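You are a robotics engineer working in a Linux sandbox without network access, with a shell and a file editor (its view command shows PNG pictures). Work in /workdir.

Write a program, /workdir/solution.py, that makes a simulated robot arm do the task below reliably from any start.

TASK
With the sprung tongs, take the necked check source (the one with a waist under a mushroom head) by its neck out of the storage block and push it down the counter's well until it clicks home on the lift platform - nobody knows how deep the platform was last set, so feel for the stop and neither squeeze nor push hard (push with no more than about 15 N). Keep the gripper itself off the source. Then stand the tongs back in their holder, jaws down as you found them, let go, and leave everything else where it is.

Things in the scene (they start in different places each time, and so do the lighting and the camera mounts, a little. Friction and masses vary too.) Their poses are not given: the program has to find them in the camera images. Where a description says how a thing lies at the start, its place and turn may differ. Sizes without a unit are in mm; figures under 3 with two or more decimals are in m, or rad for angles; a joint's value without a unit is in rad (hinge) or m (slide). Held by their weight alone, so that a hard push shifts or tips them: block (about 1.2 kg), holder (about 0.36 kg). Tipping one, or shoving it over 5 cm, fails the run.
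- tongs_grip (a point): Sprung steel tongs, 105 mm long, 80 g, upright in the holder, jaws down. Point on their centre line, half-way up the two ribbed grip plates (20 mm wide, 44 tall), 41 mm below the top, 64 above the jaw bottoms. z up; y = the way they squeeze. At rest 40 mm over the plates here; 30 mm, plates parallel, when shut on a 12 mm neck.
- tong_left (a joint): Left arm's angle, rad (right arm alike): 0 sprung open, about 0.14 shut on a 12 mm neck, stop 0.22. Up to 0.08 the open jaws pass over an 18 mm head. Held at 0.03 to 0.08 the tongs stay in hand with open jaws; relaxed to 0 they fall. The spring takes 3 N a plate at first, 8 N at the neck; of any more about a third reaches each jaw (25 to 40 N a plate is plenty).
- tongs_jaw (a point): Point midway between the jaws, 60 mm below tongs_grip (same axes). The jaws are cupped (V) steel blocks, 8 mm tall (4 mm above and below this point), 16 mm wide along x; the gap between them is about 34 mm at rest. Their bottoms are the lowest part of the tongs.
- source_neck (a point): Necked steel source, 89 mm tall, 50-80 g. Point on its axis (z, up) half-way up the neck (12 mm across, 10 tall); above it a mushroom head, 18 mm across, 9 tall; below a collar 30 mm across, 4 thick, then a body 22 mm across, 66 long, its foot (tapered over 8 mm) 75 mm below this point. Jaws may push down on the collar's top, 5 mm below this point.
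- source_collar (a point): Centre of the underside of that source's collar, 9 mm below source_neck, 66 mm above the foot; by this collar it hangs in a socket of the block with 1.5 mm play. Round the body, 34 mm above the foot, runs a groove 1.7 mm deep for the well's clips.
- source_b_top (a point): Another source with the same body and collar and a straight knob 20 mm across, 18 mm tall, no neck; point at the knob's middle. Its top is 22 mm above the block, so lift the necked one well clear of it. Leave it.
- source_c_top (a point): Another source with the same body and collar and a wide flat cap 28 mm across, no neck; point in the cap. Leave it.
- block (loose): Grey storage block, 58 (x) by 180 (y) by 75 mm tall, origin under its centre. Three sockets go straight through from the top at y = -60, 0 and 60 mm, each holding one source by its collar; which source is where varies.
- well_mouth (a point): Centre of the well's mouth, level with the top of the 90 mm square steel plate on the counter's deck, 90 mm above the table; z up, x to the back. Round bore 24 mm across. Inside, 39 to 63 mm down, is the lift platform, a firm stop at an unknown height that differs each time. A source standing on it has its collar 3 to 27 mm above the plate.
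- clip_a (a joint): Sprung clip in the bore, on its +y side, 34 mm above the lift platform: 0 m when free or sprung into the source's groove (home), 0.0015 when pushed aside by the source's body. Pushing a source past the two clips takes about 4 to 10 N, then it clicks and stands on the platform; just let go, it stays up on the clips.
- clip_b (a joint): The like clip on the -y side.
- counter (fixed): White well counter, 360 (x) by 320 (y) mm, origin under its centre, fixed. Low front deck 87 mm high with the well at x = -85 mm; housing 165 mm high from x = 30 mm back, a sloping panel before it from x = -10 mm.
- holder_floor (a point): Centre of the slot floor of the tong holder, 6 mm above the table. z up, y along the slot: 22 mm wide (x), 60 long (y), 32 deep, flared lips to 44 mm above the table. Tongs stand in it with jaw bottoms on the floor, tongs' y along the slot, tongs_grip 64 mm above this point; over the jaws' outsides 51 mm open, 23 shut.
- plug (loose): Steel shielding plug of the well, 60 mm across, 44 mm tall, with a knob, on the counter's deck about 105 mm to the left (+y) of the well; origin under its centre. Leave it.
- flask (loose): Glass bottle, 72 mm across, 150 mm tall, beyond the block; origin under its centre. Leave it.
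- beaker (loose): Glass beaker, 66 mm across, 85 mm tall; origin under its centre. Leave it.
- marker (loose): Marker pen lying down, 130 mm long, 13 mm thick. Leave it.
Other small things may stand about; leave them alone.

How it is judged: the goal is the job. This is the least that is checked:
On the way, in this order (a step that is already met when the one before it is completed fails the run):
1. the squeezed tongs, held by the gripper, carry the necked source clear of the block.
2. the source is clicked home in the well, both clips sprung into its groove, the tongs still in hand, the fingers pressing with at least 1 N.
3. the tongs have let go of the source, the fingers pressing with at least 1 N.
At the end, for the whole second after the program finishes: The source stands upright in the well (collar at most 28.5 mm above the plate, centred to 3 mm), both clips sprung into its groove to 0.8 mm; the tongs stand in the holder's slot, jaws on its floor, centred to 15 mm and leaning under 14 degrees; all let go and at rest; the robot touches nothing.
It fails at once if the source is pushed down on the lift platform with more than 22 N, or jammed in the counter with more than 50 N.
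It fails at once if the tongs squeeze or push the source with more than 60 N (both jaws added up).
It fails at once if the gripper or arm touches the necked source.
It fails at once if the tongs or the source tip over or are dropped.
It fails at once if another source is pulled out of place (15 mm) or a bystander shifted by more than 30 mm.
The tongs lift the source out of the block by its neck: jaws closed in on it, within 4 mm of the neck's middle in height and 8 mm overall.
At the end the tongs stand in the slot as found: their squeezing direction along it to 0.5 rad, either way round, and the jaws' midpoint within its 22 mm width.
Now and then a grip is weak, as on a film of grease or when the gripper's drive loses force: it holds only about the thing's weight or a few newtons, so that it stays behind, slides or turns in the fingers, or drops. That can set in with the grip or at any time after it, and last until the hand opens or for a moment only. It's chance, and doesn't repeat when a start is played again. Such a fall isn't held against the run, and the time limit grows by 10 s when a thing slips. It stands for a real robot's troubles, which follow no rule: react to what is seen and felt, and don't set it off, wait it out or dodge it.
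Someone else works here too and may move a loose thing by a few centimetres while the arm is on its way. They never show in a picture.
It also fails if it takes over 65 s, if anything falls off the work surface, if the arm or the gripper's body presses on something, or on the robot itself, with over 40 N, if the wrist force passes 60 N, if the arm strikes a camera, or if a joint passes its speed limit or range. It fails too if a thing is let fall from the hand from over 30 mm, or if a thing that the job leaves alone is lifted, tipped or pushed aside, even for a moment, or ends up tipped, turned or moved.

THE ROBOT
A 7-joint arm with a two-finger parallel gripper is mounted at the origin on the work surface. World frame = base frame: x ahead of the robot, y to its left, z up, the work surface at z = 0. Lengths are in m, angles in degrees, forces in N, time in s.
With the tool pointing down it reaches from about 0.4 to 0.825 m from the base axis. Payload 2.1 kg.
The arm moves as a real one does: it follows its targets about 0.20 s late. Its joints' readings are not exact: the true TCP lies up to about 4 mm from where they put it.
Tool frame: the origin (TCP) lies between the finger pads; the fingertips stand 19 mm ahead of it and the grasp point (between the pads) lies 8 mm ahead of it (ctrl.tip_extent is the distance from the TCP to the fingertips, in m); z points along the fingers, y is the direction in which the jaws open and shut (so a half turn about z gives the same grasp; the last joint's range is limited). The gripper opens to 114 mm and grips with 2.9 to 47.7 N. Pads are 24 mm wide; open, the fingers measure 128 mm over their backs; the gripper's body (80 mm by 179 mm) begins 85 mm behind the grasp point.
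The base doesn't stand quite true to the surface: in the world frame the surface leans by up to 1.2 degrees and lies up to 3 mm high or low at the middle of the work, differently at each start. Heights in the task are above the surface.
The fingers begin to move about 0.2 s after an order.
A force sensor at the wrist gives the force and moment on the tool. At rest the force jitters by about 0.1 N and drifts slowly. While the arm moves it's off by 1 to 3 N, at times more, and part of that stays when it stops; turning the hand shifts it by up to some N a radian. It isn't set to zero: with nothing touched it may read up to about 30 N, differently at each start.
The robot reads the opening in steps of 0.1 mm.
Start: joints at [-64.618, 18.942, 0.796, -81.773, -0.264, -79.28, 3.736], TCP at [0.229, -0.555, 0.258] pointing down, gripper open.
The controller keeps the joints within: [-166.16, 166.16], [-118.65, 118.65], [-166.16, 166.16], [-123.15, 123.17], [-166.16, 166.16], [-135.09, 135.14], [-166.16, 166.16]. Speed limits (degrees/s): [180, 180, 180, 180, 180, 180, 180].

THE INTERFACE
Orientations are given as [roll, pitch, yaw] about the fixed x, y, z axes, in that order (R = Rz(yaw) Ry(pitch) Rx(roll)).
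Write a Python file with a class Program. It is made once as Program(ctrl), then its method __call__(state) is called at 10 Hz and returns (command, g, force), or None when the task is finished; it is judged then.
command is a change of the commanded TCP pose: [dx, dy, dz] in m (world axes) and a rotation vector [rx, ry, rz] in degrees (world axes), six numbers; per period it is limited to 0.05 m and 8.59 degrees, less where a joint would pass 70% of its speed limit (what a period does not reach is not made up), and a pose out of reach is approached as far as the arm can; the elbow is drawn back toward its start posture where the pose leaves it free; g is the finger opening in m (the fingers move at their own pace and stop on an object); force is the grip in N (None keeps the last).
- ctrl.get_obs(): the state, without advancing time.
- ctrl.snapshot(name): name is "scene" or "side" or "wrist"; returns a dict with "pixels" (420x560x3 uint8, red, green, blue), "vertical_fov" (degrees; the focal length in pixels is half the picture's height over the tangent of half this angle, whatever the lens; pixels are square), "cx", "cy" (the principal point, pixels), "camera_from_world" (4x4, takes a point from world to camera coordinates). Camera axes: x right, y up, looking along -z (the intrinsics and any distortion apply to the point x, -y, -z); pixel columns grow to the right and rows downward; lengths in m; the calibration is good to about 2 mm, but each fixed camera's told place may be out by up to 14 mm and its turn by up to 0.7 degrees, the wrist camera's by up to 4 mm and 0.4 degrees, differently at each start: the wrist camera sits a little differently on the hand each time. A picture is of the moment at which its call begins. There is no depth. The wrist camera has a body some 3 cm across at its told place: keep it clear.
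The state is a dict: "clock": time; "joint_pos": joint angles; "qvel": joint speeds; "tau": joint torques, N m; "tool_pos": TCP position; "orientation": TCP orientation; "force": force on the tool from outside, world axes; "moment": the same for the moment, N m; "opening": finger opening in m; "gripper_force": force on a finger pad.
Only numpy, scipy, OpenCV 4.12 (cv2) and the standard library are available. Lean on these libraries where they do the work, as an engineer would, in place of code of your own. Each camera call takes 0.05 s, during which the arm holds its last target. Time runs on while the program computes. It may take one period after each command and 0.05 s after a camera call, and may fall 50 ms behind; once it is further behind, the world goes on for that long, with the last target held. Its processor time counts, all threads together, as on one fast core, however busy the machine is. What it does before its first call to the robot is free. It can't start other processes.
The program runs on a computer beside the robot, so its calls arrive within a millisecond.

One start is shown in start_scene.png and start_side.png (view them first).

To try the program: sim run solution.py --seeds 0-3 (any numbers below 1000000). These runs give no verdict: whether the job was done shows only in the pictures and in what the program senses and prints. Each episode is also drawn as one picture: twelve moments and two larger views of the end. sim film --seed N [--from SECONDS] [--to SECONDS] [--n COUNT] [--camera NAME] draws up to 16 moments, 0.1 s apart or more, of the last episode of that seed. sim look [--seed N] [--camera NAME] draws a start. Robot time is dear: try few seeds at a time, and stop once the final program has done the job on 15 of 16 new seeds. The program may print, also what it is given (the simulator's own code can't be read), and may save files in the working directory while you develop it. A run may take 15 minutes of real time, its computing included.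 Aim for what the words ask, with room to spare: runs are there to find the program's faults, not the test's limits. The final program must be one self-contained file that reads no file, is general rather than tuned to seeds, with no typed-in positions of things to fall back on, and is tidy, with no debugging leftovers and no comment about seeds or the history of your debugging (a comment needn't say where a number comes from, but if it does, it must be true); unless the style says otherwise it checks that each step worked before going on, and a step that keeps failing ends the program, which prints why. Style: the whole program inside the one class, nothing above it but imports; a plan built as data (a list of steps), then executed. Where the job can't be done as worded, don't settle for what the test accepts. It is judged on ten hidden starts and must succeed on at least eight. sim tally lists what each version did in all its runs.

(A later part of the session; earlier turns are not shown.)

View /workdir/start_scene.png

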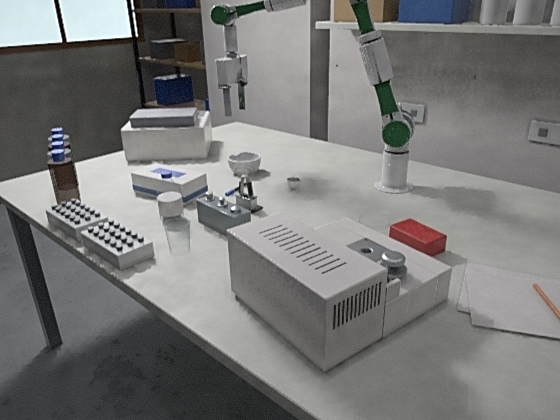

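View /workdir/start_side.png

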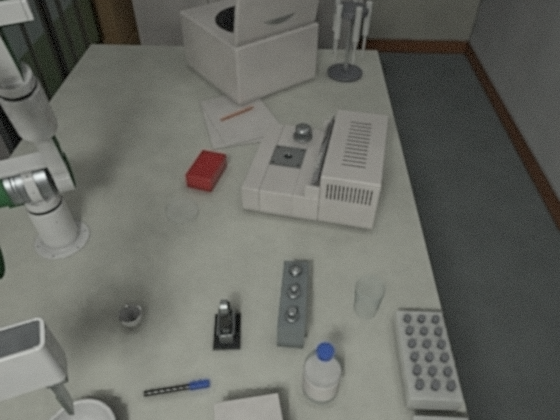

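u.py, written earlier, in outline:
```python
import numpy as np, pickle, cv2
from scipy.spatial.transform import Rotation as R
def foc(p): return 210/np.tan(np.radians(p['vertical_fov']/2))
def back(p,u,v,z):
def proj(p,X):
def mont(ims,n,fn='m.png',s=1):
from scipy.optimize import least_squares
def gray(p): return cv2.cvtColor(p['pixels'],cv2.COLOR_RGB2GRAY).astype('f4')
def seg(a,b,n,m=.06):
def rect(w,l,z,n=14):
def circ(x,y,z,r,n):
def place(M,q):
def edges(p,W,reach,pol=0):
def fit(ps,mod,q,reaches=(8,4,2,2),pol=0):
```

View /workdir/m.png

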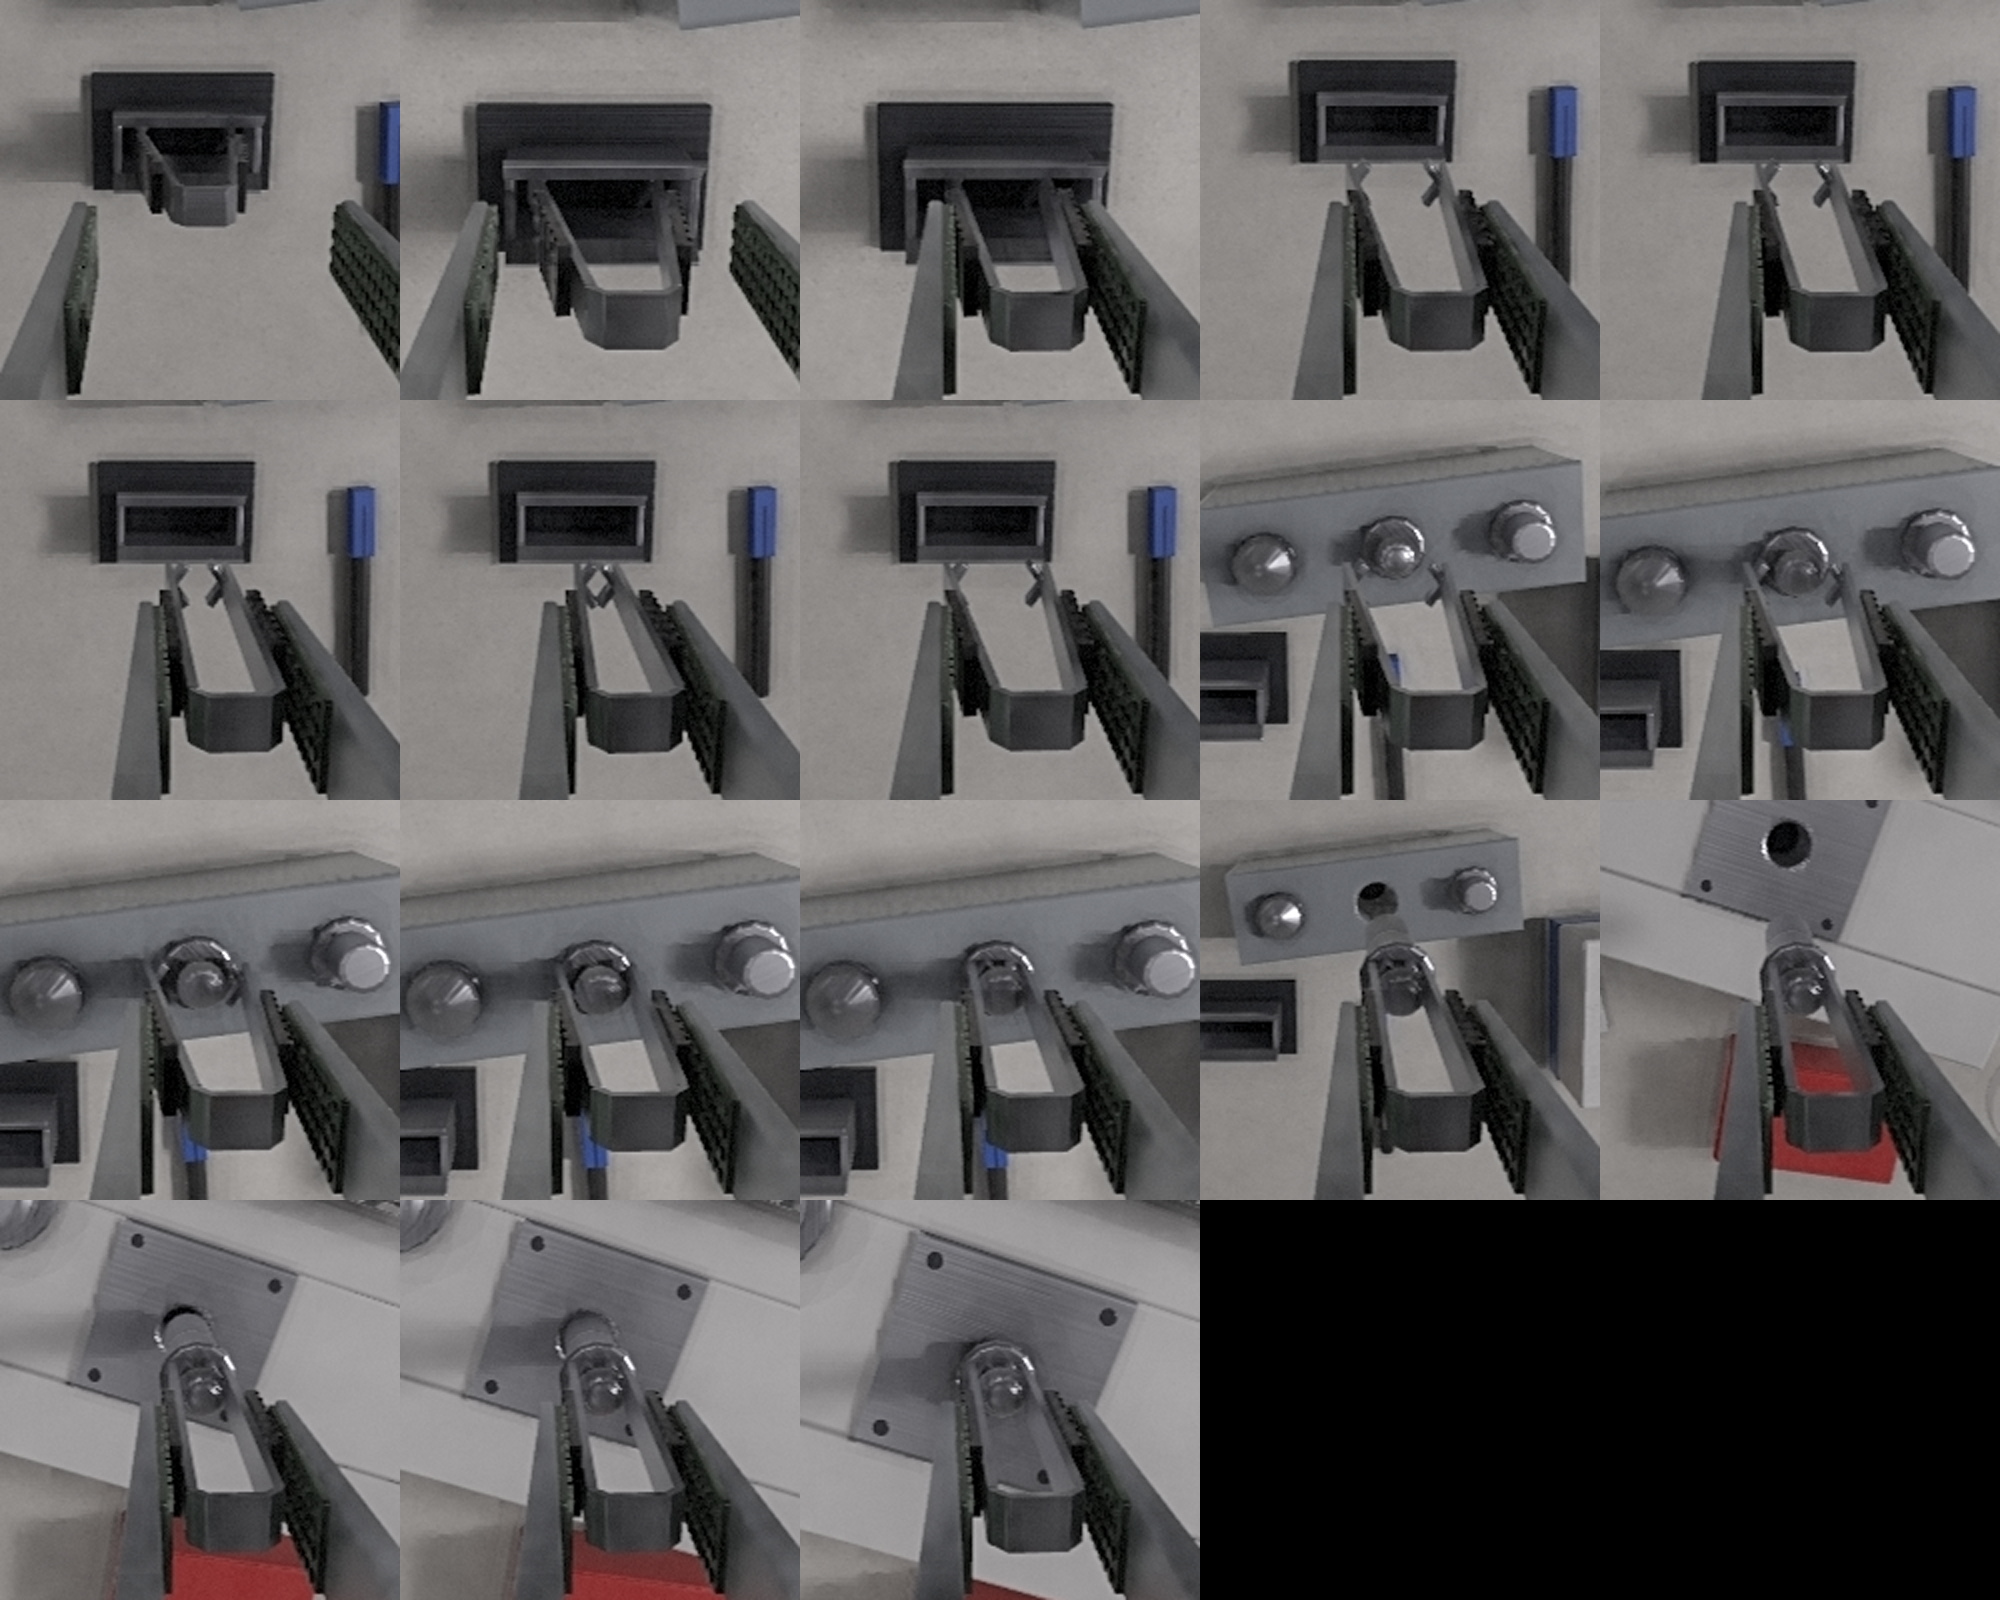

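```bash
cd /workdir; cat > t3.py <<'E'
from u import *
r,l=pickle.load(open('d/p2.pkl','rb')); 
def c(i): return (255*(r[i][1]['pixels'][190:345,265:385]/255.)**.55).astype('uint8')
mont([c(3),c(6),c(14)],3,s=6)
E
python3 t3.py
```

View /workdir/m.png

```bash
cd /workdir; for s in 2 3 4 5 6 7; do sim look --seed $s --camera wrist; done;  python3 -c "
import cv2,numpy as np
im=[cv2.imread(f'pics/look_{i}.png') for i in range(15,21)]
cv2.imwrite('m2.png',np.vstack([np.hstack(im[i:i+3]) for i in range(0,6,3)]))"
```

View /workdir/m2.png

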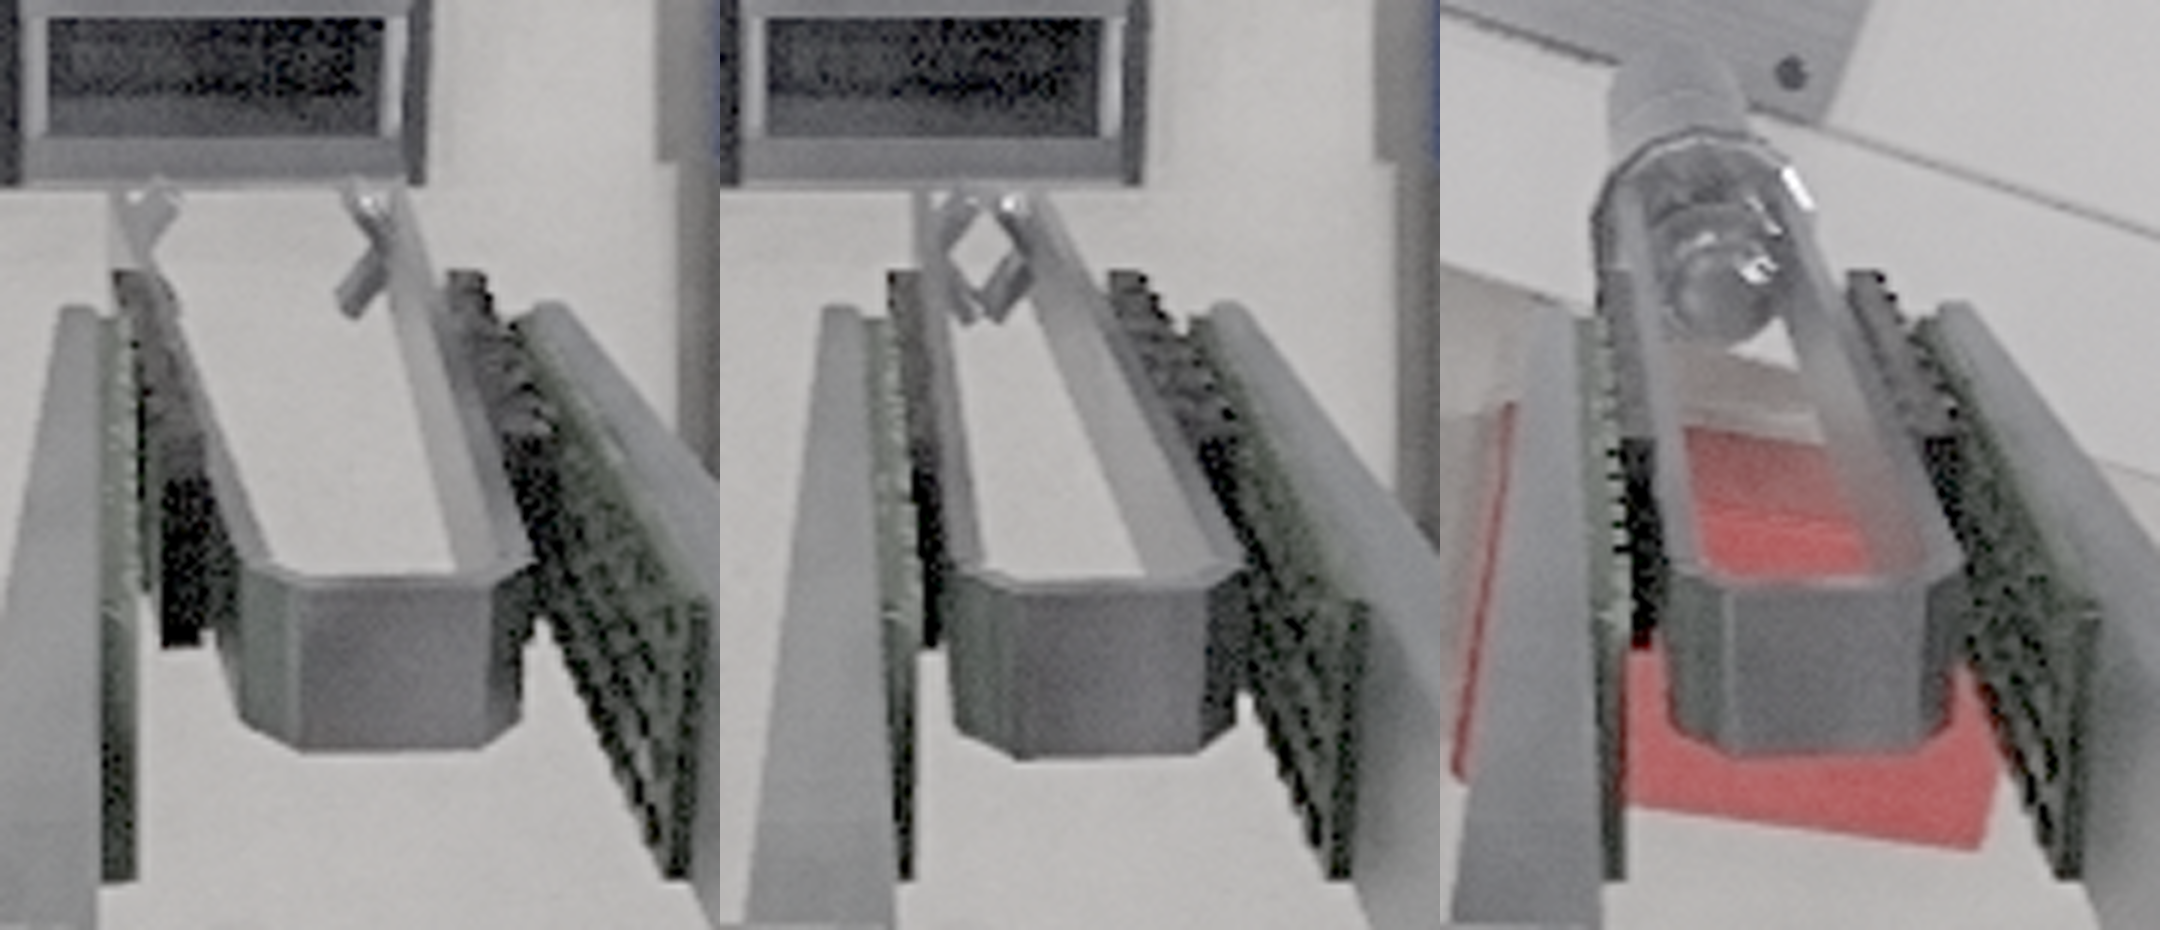

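```text
picture: /workdir/pics/look_15.png
picture: /workdir/pics/look_16.png
picture: /workdir/pics/look_17.png
picture: /workdir/pics/look_18.png
picture: /workdir/pics/look_19.png
picture: /workdir/pics/look_20.png
```

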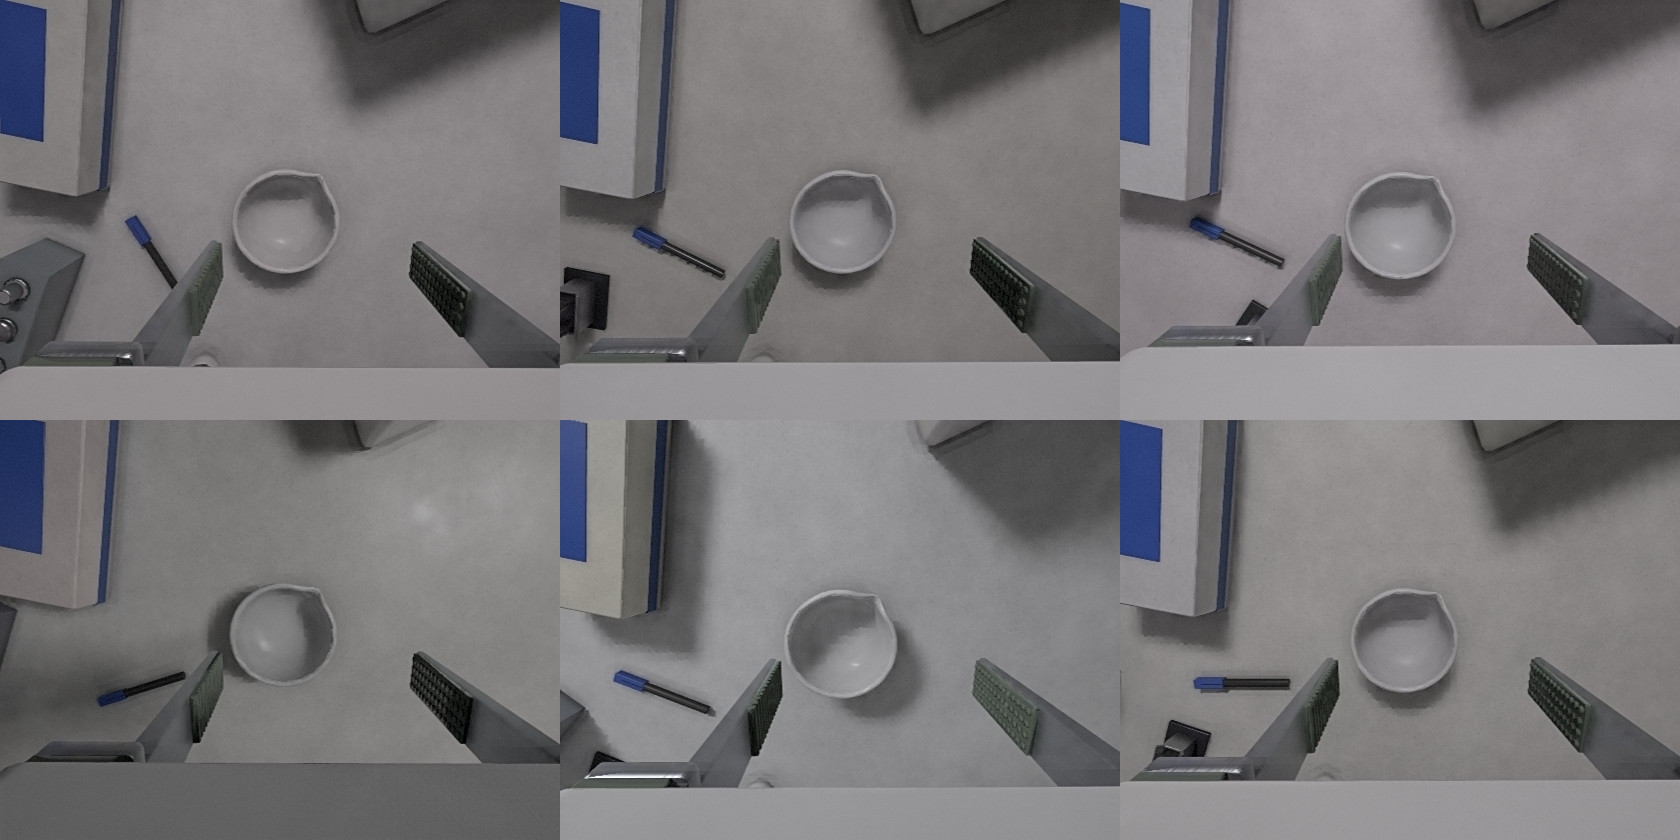

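```bash
cd /workdir; mkdir -p side; for i in $(seq 0 11); do cp pics/look_$((i+3)).png side/$i.png; done; for s in $(seq 12 47); do f=$(sim look --seed $s --camera side | awk '{print $2}'); cp $f side/$s.png; done
cat > t4.py <<'E'
from u import *
import time
p=pickle.load(open('d/p0.pkl','rb'))[1][1]
def search(p,M,z,lo,hi,res,yaws,dark,eps):
    xs=np.arange(lo[0]-.11,hi[0]+.11,res);ys=np.arange(lo[1]-.11,hi[1]+.11,res)
    G=np.stack(np.meshgrid(xs,ys,[z],indexing='ij'),-1)[:,:,0]; uv=proj(p,G).astype('f4')
    g=np.log(cv2.GaussianBlur(p['pixels'].max(2).astype('f4'),(0,0),.7)+20)
    I=cv2.remap(g,uv[...,0],uv[...,1],cv2.INTER_LINEAR,borderMode=cv2.BORDER_REPLICATE)
    I=cv2.GaussianBlur(I,(0,0),.8)
    gx,gy=np.gradient(I); m=np.hypot(gx,gy)+1e-6; s=m/(m+eps)
    Rr=[]
    for k in range(24):
        c=(gx*np.cos(k*np.pi/12)+gy*np.sin(k*np.pi/12))/m
        Rr.append(cv2.dilate((s*(np.maximum(c,0) if dark else abs(c))**6).astype('f4'),np.ones((2,2))))
    b=int(.11/res); nx,ny=len(xs)-2*b,len(ys)-2*b; S=[]
    for yaw in yaws:
        W=place(M,[0,0,0,yaw]); ij=np.round(W[:,:2]/res).astype(int)+b; k=np.round(np.arctan2(-W[:,3],W[:,4])/(np.pi/12)).astype(int)%24
        a=np.zeros((nx,ny),'f4')
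        for (i,j),kk in zip(ij,k): a+=Rr[kk][i:i+nx,j:j+ny]
        S.append(a/len(M))
    S=np.array(S); GG=G[b:-b,b:-b]; S*= np.hypot(GG[...,0],GG[...,1])<.83
    a,i,j=np.unravel_index(S.argmax(),S.shape); best=S.max(0); c=GG[i,j]
    second=best[np.hypot(*(GG[...,:2]-c[:2]).transpose(2,0,1))>.05].max()
    return np.r_[c[:2],0,yaws[a]],S.max(),second
H=rect(.06,.088,.006,10)
B=np.vstack([rect(.058,.18,.075,16)[:16],rect(.058,.18,.075,16)[32:48],rect(.058,.18,.075,6)[6:12],rect(.058,.18,.075,6)[18:]]+[circ(0,y,.079,.014,8) for y in(-.06,0,.06)])
W=np.vstack([rect(.09,.09,.09,10),circ(0,0,.09,.012,12)])
ims=[]
for s in range(48):
    p['pixels']=cv2.imread(f'side/{s}.png')[:,:,::-1].copy(); im=p['pixels'].copy(); t=time.time();o=[]
    for M,z,d,eps in [(H,.006,1,.1),(B,.075,0,.02),(W,.09,1,.03)]:
        q,a,b=search(p,M,z,(.25,-.5),(.83,.5),.003,np.radians(np.arange(-90,90,6)),d,eps); o+=[q[[0,1,3]].round(2),round(float(a),2),round(float(b),2)]
        for x in proj(p,place(M,q)[:,:3]): cv2.circle(im,(int(x[0]+.5),int(x[1]+.5)),1,(255,0,0),-1)
    print(s,*o,round(time.time()-t,2)); ims.append(im[100:420,130:410])
mont(ims,8)
E
python3 t4.py
```

View /workdir/m.png

```text
0 [ 0.48 -0.21  0.1 ] 0.6 0.35 [ 0.48 -0.22  0.1 ] 0.54 0.51 [ 0.5   0.31 -0.21] 0.76 0.43 0.43
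1 [ 0.38 -0.33  0.42] 0.61 0.37 [ 0.46 -0.21 -0.1 ] 0.67 0.57 [0.57 0.14 0.21] 0.76 0.4 0.42
2 [ 0.42 -0.06 -0.31] 0.57 0.36 [ 0.51 -0.25  0.  ] 0.63 0.56 [0.58 0.23 1.36] 0.74 0.44 0.41
3 [ 0.55 -0.26  0.21] 0.62 0.43 [ 0.65 -0.2   0.  ] 0.64 0.57 [0.47 0.28 0.  ] 0.77 0.42 0.41
4 [ 0.39 -0.25 -0.31] 0.53 0.38 [ 0.72 -0.13 -0.1 ] 0.62 0.56 [ 0.52  0.27 -0.21] 0.74 0.41 0.41
5 [ 0.48 -0.17 -0.31] 0.57 0.42 [ 0.63 -0.32  0.  ] 0.64 0.5 [ 0.49  0.26 -1.57] 0.76 0.46 0.41
6 [ 0.48 -0.17 -0.1 ] 0.58 0.35 [ 0.59 -0.2  -0.42] 0.55 0.5 [0.58 0.29 1.47] 0.7 0.45 0.41
7 [ 0.49 -0.22  0.  ] 0.61 0.39 [ 0.65 -0.22 -0.1 ] 0.59 0.56 [ 0.57  0.19 -1.57] 0.72 0.42 0.42
8 [ 0.39 -0.28  0.  ] 0.57 0.33 [ 0.49 -0.32 -0.21] 0.56 0.53 [ 0.55  0.12 -1.47] 0.7 0.4 0.41
9 [ 0.43 -0.2  -0.31] 0.5 0.31 [ 0.64 -0.25 -0.31] 0.57 0.54 [ 0.47  0.07 -1.47] 0.72 0.47 0.42
10 [ 0.4  -0.15  0.1 ] 0.46 0.35 [ 0.57 -0.21  0.  ] 0.54 0.51 [ 0.6   0.17 -0.21] 0.72 0.36 0.41
11 [ 0.34 -0.3  -0.31] 0.54 0.33 [ 0.51 -0.19  0.1 ] 0.59 0.52 [ 0.49  0.26 -0.21] 0.69 0.44 0.43
12 [ 0.37 -0.27  0.31] 0.64 0.31 [ 0.66 -0.28 -0.21] 0.58 0.48 [ 0.47  0.16 -0.1 ] 0.68 0.45 0.4
13 [ 0.43 -0.29 -0.21] 0.57 0.31 [ 0.61 -0.31 -0.21] 0.64 0.55 [ 0.48  0.32 -0.1 ] 0.68 0.47 0.41
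14 [ 0.53 -0.2   0.31] 0.59 0.38 [ 0.62 -0.12  0.21] 0.57 0.5 [ 0.5   0.26 -1.36] 0.76 0.43 0.41
15 [ 0.42 -0.13 -0.21] 0.58 0.36 [ 0.68 -0.13  0.1 ] 0.61 0.52 [ 0.46  0.28 -0.21] 0.72 0.42 0.42
16 [ 0.46 -0.14  0.  ] 0.55 0.32 [ 0.55 -0.28 -0.21] 0.6 0.53 [0.49 0.13 1.47] 0.75 0.43 0.43
17 [ 0.41 -0.16  0.31] 0.6 0.45 [ 0.52 -0.29 -0.31] 0.65 0.55 [ 0.52  0.16 -1.57] 0.8 0.42 0.42
18 [ 0.46 -0.2   0.1 ] 0.62 0.35 [ 0.6  -0.28  0.31] 0.57 0.51 [ 0.55  0.32 -0.1 ] 0.73 0.46 0.41
19 [ 0.39 -0.29  0.1 ] 0.59 0.43 [ 0.52 -0.22 -0.1 ] 0.62 0.55 [0.64 0.11 1.36] 0.77 0.39 0.42
20 [ 0.46 -0.34 -0.31] 0.59 0.4 [ 0.58 -0.28 -0.1 ] 0.64 0.58 [ 0.49  0.16 -1.57] 0.74 0.41 0.43
21 [ 0.42 -0.2   0.31] 0.61 0.45 [ 0.57 -0.2   0.31] 0.64 0.53 [ 0.62  0.1  -0.21] 0.78 0.44 0.43
22 [ 0.45 -0.32  0.1 ] 0.54 0.32 [ 0.6  -0.34  0.  ] 0.61 0.53 [ 0.52  0.13 -1.47] 0.69 0.41 0.43
23 [ 0.38 -0.33  0.21] 0.61 0.37 [ 0.53 -0.21 -0.31] 0.59 0.48 [0.53 0.34 1.36] 0.71 0.42 0.43
24 [ 0.51 -0.33  0.  ] 0.65 0.4 [ 0.64 -0.26  0.31] 0.61 0.56 [ 0.57  0.09 -1.57] 0.78 0.42 0.42
25 [ 0.43 -0.36 -0.1 ] 0.57 0.35 [ 0.51 -0.19  0.  ] 0.61 0.52 [ 0.56  0.24 -1.57] 0.72 0.44 0.43
26 [ 0.4  -0.19 -0.1 ] 0.58 0.39 [ 0.55 -0.21  0.31] 0.58 0.5 [ 0.54  0.23 -1.36] 0.76 0.4 0.41
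27 [ 0.44 -0.14 -0.31] 0.53 0.4 [ 0.58 -0.28  0.21] 0.56 0.5 [ 0.49  0.19 -1.57] 0.75 0.49 0.42
28 [ 0.47 -0.12  0.31] 0.56 0.37 [ 0.47 -0.13  0.21] 0.59 0.57 [ 0.53  0.16 -0.21] 0.74 0.37 0.42
29 [ 0.36 -0.29 -0.21] 0.54 0.33 [ 0.48 -0.28  0.31] 0.6 0.59 [ 0.45  0.2  -0.1 ] 0.7 0.45 0.42
30 [ 0.42 -0.27 -0.1 ] 0.61 0.35 [ 0.56 -0.27  0.31] 0.59 0.47 [ 0.51  0.17 -1.57] 0.74 0.43 0.41
31 [ 0.49 -0.29  0.1 ] 0.61 0.41 [ 0.63 -0.15  0.1 ] 0.55 0.53 [0.6  0.12 0.  ] 0.76 0.38 0.43
32 [ 0.39 -0.26 -0.21] 0.55 0.37 [ 0.54 -0.27  0.  ] 0.64 0.57 [ 0.58  0.28 -0.1 ] 0.71 0.45 0.41
33 [ 0.48 -0.24  0.21] 0.53 0.36 [ 0.6  -0.26 -0.31] 0.61 0.48 [ 0.5  0.2 -0.1] 0.71 0.38 0.42
34 [ 0.41 -0.2  -0.42] 0.5 0.36 [ 0.53 -0.17  0.1 ] 0.57 0.54 [ 0.53  0.27 -1.57] 0.74 0.48 0.42
35 [ 0.37 -0.22 -0.31] 0.57 0.44 [ 0.62 -0.16  0.31] 0.58 0.49 [0.51 0.12 0.21] 0.78 0.47 0.42
36 [ 0.36 -0.34 -0.31] 0.57 0.45 [ 0.69 -0.25  0.1 ] 0.58 0.5 [0.57 0.08 0.  ] 0.76 0.43 0.42
37 [ 0.46 -0.3  -0.31] 0.54 0.36 [ 0.61 -0.3  -0.21] 0.61 0.56 [0.61 0.21 0.  ] 0.74 0.46 0.43
38 [ 0.37 -0.25 -0.21] 0.59 0.39 [ 0.56 -0.23  0.1 ] 0.54 0.51 [ 0.58  0.19 -1.57] 0.76 0.46 0.41
39 [ 0.45 -0.2  -0.1 ] 0.55 0.39 [ 0.52 -0.34 -0.21] 0.62 0.47 [ 0.61  0.13 -1.57] 0.69 0.37 0.42
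40 [ 0.44 -0.2  -0.21] 0.59 0.4 [ 0.62 -0.27  0.1 ] 0.62 0.55 [ 0.52  0.2  -0.21] 0.78 0.47 0.42
41 [ 0.36 -0.27  0.31] 0.54 0.39 [ 0.49 -0.21 -0.1 ] 0.57 0.5 [ 0.47  0.12 -1.36] 0.77 0.36 0.43
42 [ 0.42 -0.34  0.21] 0.59 0.45 [ 0.63 -0.29  0.1 ] 0.6 0.47 [ 0.58  0.11 -1.47] 0.77 0.45 0.41
43 [ 0.4  -0.26 -0.1 ] 0.61 0.49 [ 0.5  -0.26 -0.21] 0.62 0.52 [0.64 0.05 0.21] 0.78 0.41 0.43
44 [ 0.41 -0.15  0.21] 0.52 0.27 [ 0.61 -0.15  0.31] 0.58 0.53 [0.55 0.22 0.21] 0.68 0.38 0.44
45 [ 0.45 -0.28 -0.31] 0.54 0.36 [ 0.57 -0.14  0.1 ] 0.61 0.57 [0.54 0.23 0.1 ] 0.74 0.5 0.43
46 [ 0.56 -0.23  0.21] 0.53 0.43 [ 0.66 -0.15  0.21] 0.55 0.49 [ 0.56  0.13 -1.57] 0.78 0.41 0.42
47 [ 0.35 -0.29  0.21] 0.61 0.3 [ 0.58 -0.26  0.  ] 0.6 0.58 [ 0.58  0.28 -0.21] 0.71 0.41 0.42
```

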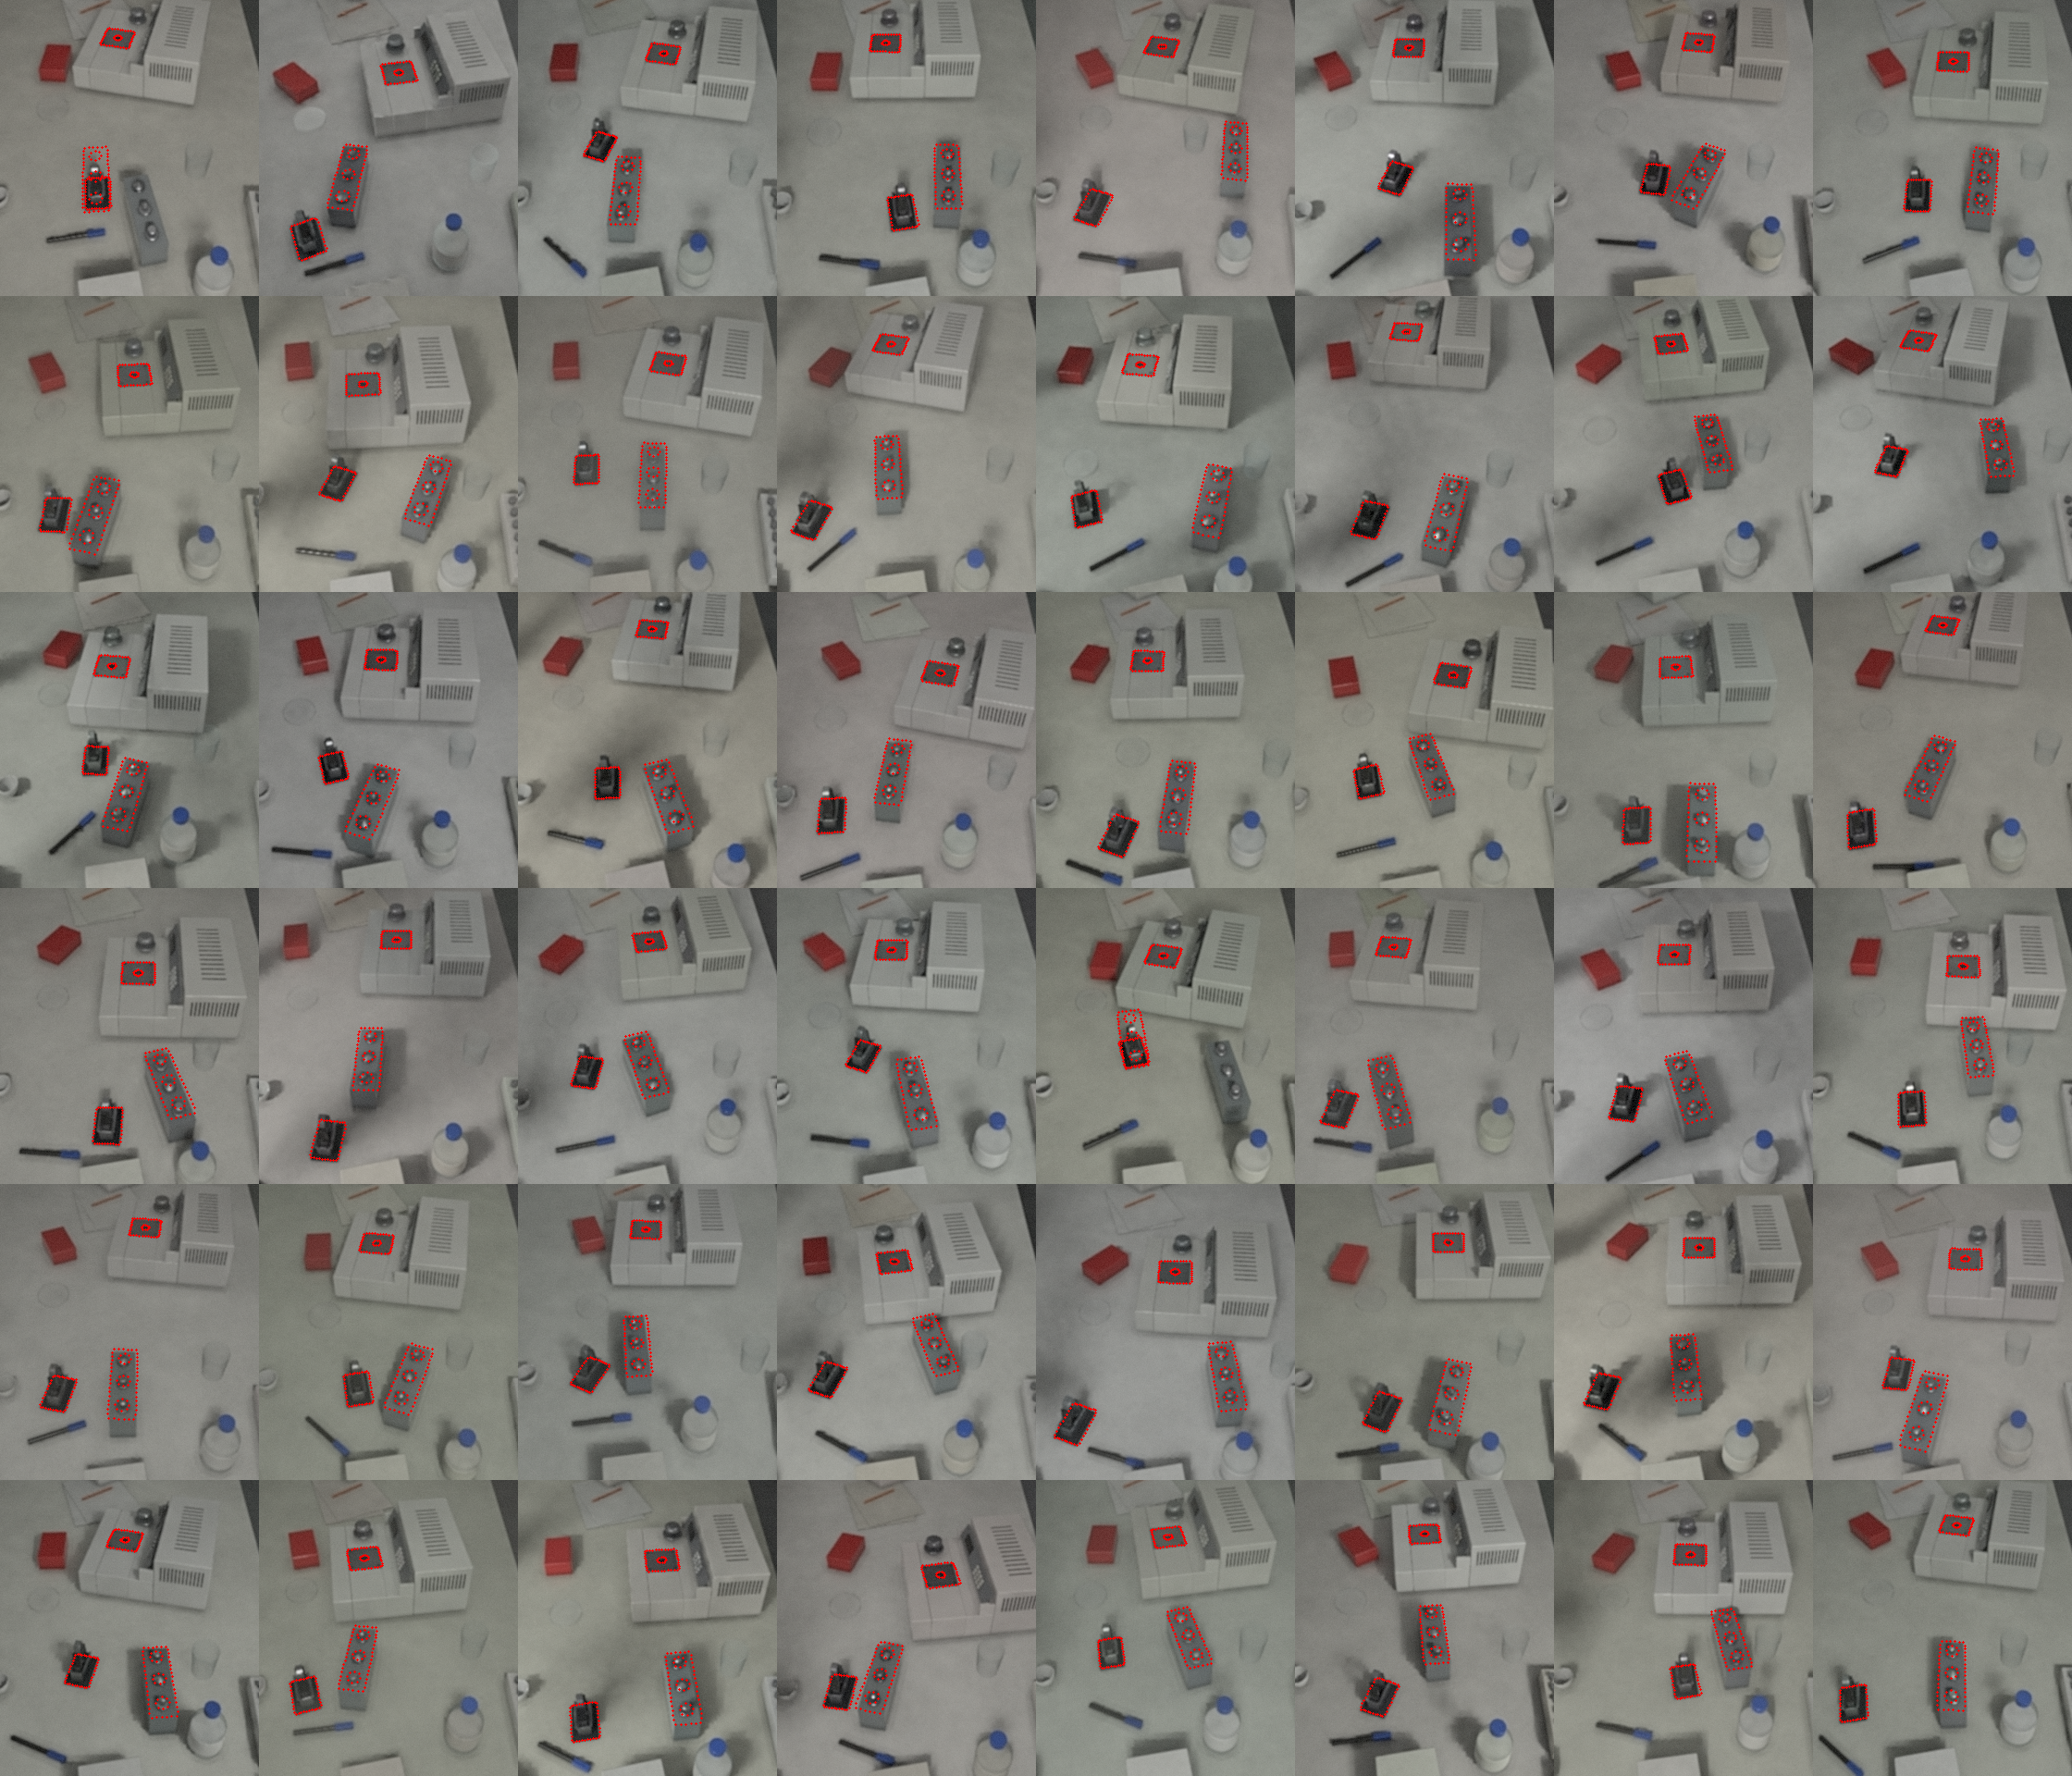

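```bash
cd /workdir; cat > t5.py <<'E'
from u import *
r,l=pickle.load(open('d/p2.pkl','rb')); 
def tongs(th,src=False,hy=.0105,jaws=True):
    o=[]
    bow=[(-.0115,.0365),(-.0105,.0387),(-.0066,.041),(.0066,.041),(.0105,.0387),(.0115,.0365)]
    for x in(-.007,.007):
        for k,n in((1,3),(2,8),(3,3)): o.append(seg((x,*bow[k]),(x,*bow[k+1]),n,.2))
    for k in (2,3): o.append(seg((-.007,*bow[k]),(.007,*bow[k]),5,.15))
    for k in (1,4): o.append(seg((-.007,*bow[k]),(-.002,*bow[k]),3,.15))
    for s in(1,-1):
        a=[seg((.01,.0115,-.022),(.01,.015,-.022),3,.3),seg((.007,.0115,-.028),(.007,.0115,-.062),4)]
        a.append(seg((.007,.009,-.01),(.007,.009,.03),5) if s>0 else seg((-.007,.009,-.02),(-.007,.009,.015),5))
        if s>0: a.append(seg((.01,.015,-.022),(.01,.015,-.012),3))
        if not src:
            z=-.056 if s>0 else -.064
            a+= [seg((0,.0072,-.056),(.007,.0026,-.056),4,.15),seg((0,.0072,-.064),(-.007,.0026,-.064),4,.15)]
        a=np.vstack(a); Rm=R.from_euler('x',.14-th).as_matrix(); h=np.array([0,hy,.036])
        a=np.hstack([(a[:,:3]-h)@Rm.T+h,a[:,3:]@Rm.T])*[1,s,1,1,s,1]; o.append(a)
    if src:
        c=circ(0,0,-.069,.015,28); o.append(c[c[:,0]>.004]); c=circ(0,0,-.127,.011,20); o.append(c[c[:,0]>.004])
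    return np.vstack(o)
def inhand(st,M,x):
    Rt=R.from_euler('xyz',st['orientation'],degrees=True)*R.from_euler('x',np.pi)
    Rm=(Rt*R.from_rotvec([x[3],x[4],0])).as_matrix(); return np.hstack([M[:,:3]@Rm.T+st['tool_pos']+Rt.apply(np.r_[x[:2],x[2]-.008]),M[:,3:]@Rm.T])
if __name__=='__main__':
  ims=[]
  for i in (3,4,5,6,7,8,9,10,11,12,13,14,15,18,19):
    n,p,st=r[i]; M=tongs(.14-(st['opening']-.03)/.092,i>11)
    x,e=fit([p],lambda x:inhand(st,M,x),[0,0,0,0,0],(4,3,2,1.5)); print(i,x[:3]*1000,np.degrees(x[3:]),e)
    if i in(3,5,6,9,13,14): ims.append(draw(p,inhand(st,M,x),(320,255),h=68,s=5,g=.55))
  mont(ims,3)
E
python3 t5.py
```

View /workdir/m.png

```text
3 [ 1.4605 -1.0325  3.809 ] [1.0429 1.0552] 0.33824298285095833
4 [ 0.8411 -1.1337  3.1961] [1.1557 0.5791] 0.22478189702369153
5 [ 0.5587 -1.1013  2.6934] [0.6598 0.3977] 0.3096846400760552
6 [ 2.2647 -1.3656  6.5187] [0.1268 1.4851] 0.36746011131793876
7 [ 1.7005 -0.8963  4.4177] [1.0448 1.2369] 0.31163625755340313
8 [ 0.5375 -1.2964  1.9254] [1.0763 0.4852] 0.3081039775445245
9 [ 2.3414 -0.6906  6.1492] [1.1929 1.9349] 0.3205320620603659
10 [ 2.3826 -0.9943  6.1792] [0.7229 1.9037] 0.5590088936534148
11 [2.2583 0.2952 7.4278] [-1.2771  2.5186] 0.3955291978596294
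12 [ 2.4871 -0.4468  7.1192] [0.7528 1.8856] 0.38057737984600676
13 [-1.4916 -1.7421 -0.2226] [0.5558 0.7565] 0.25682790616039564
14 [ 0.0817 -1.0672  1.6196] [0.2888 0.0225] 0.38771546785225247
15 [ 1.8245 -0.6382  6.2378] [-0.3032  2.1316] 0.3823806372492974
18 [ 1.4856 -0.7722  5.289 ] [-0.2594  1.9416] 0.40992147626853637
19 [-1.7732 -1.7034  0.4546] [0.1184 1.639 ] 0.36731840889079065
```

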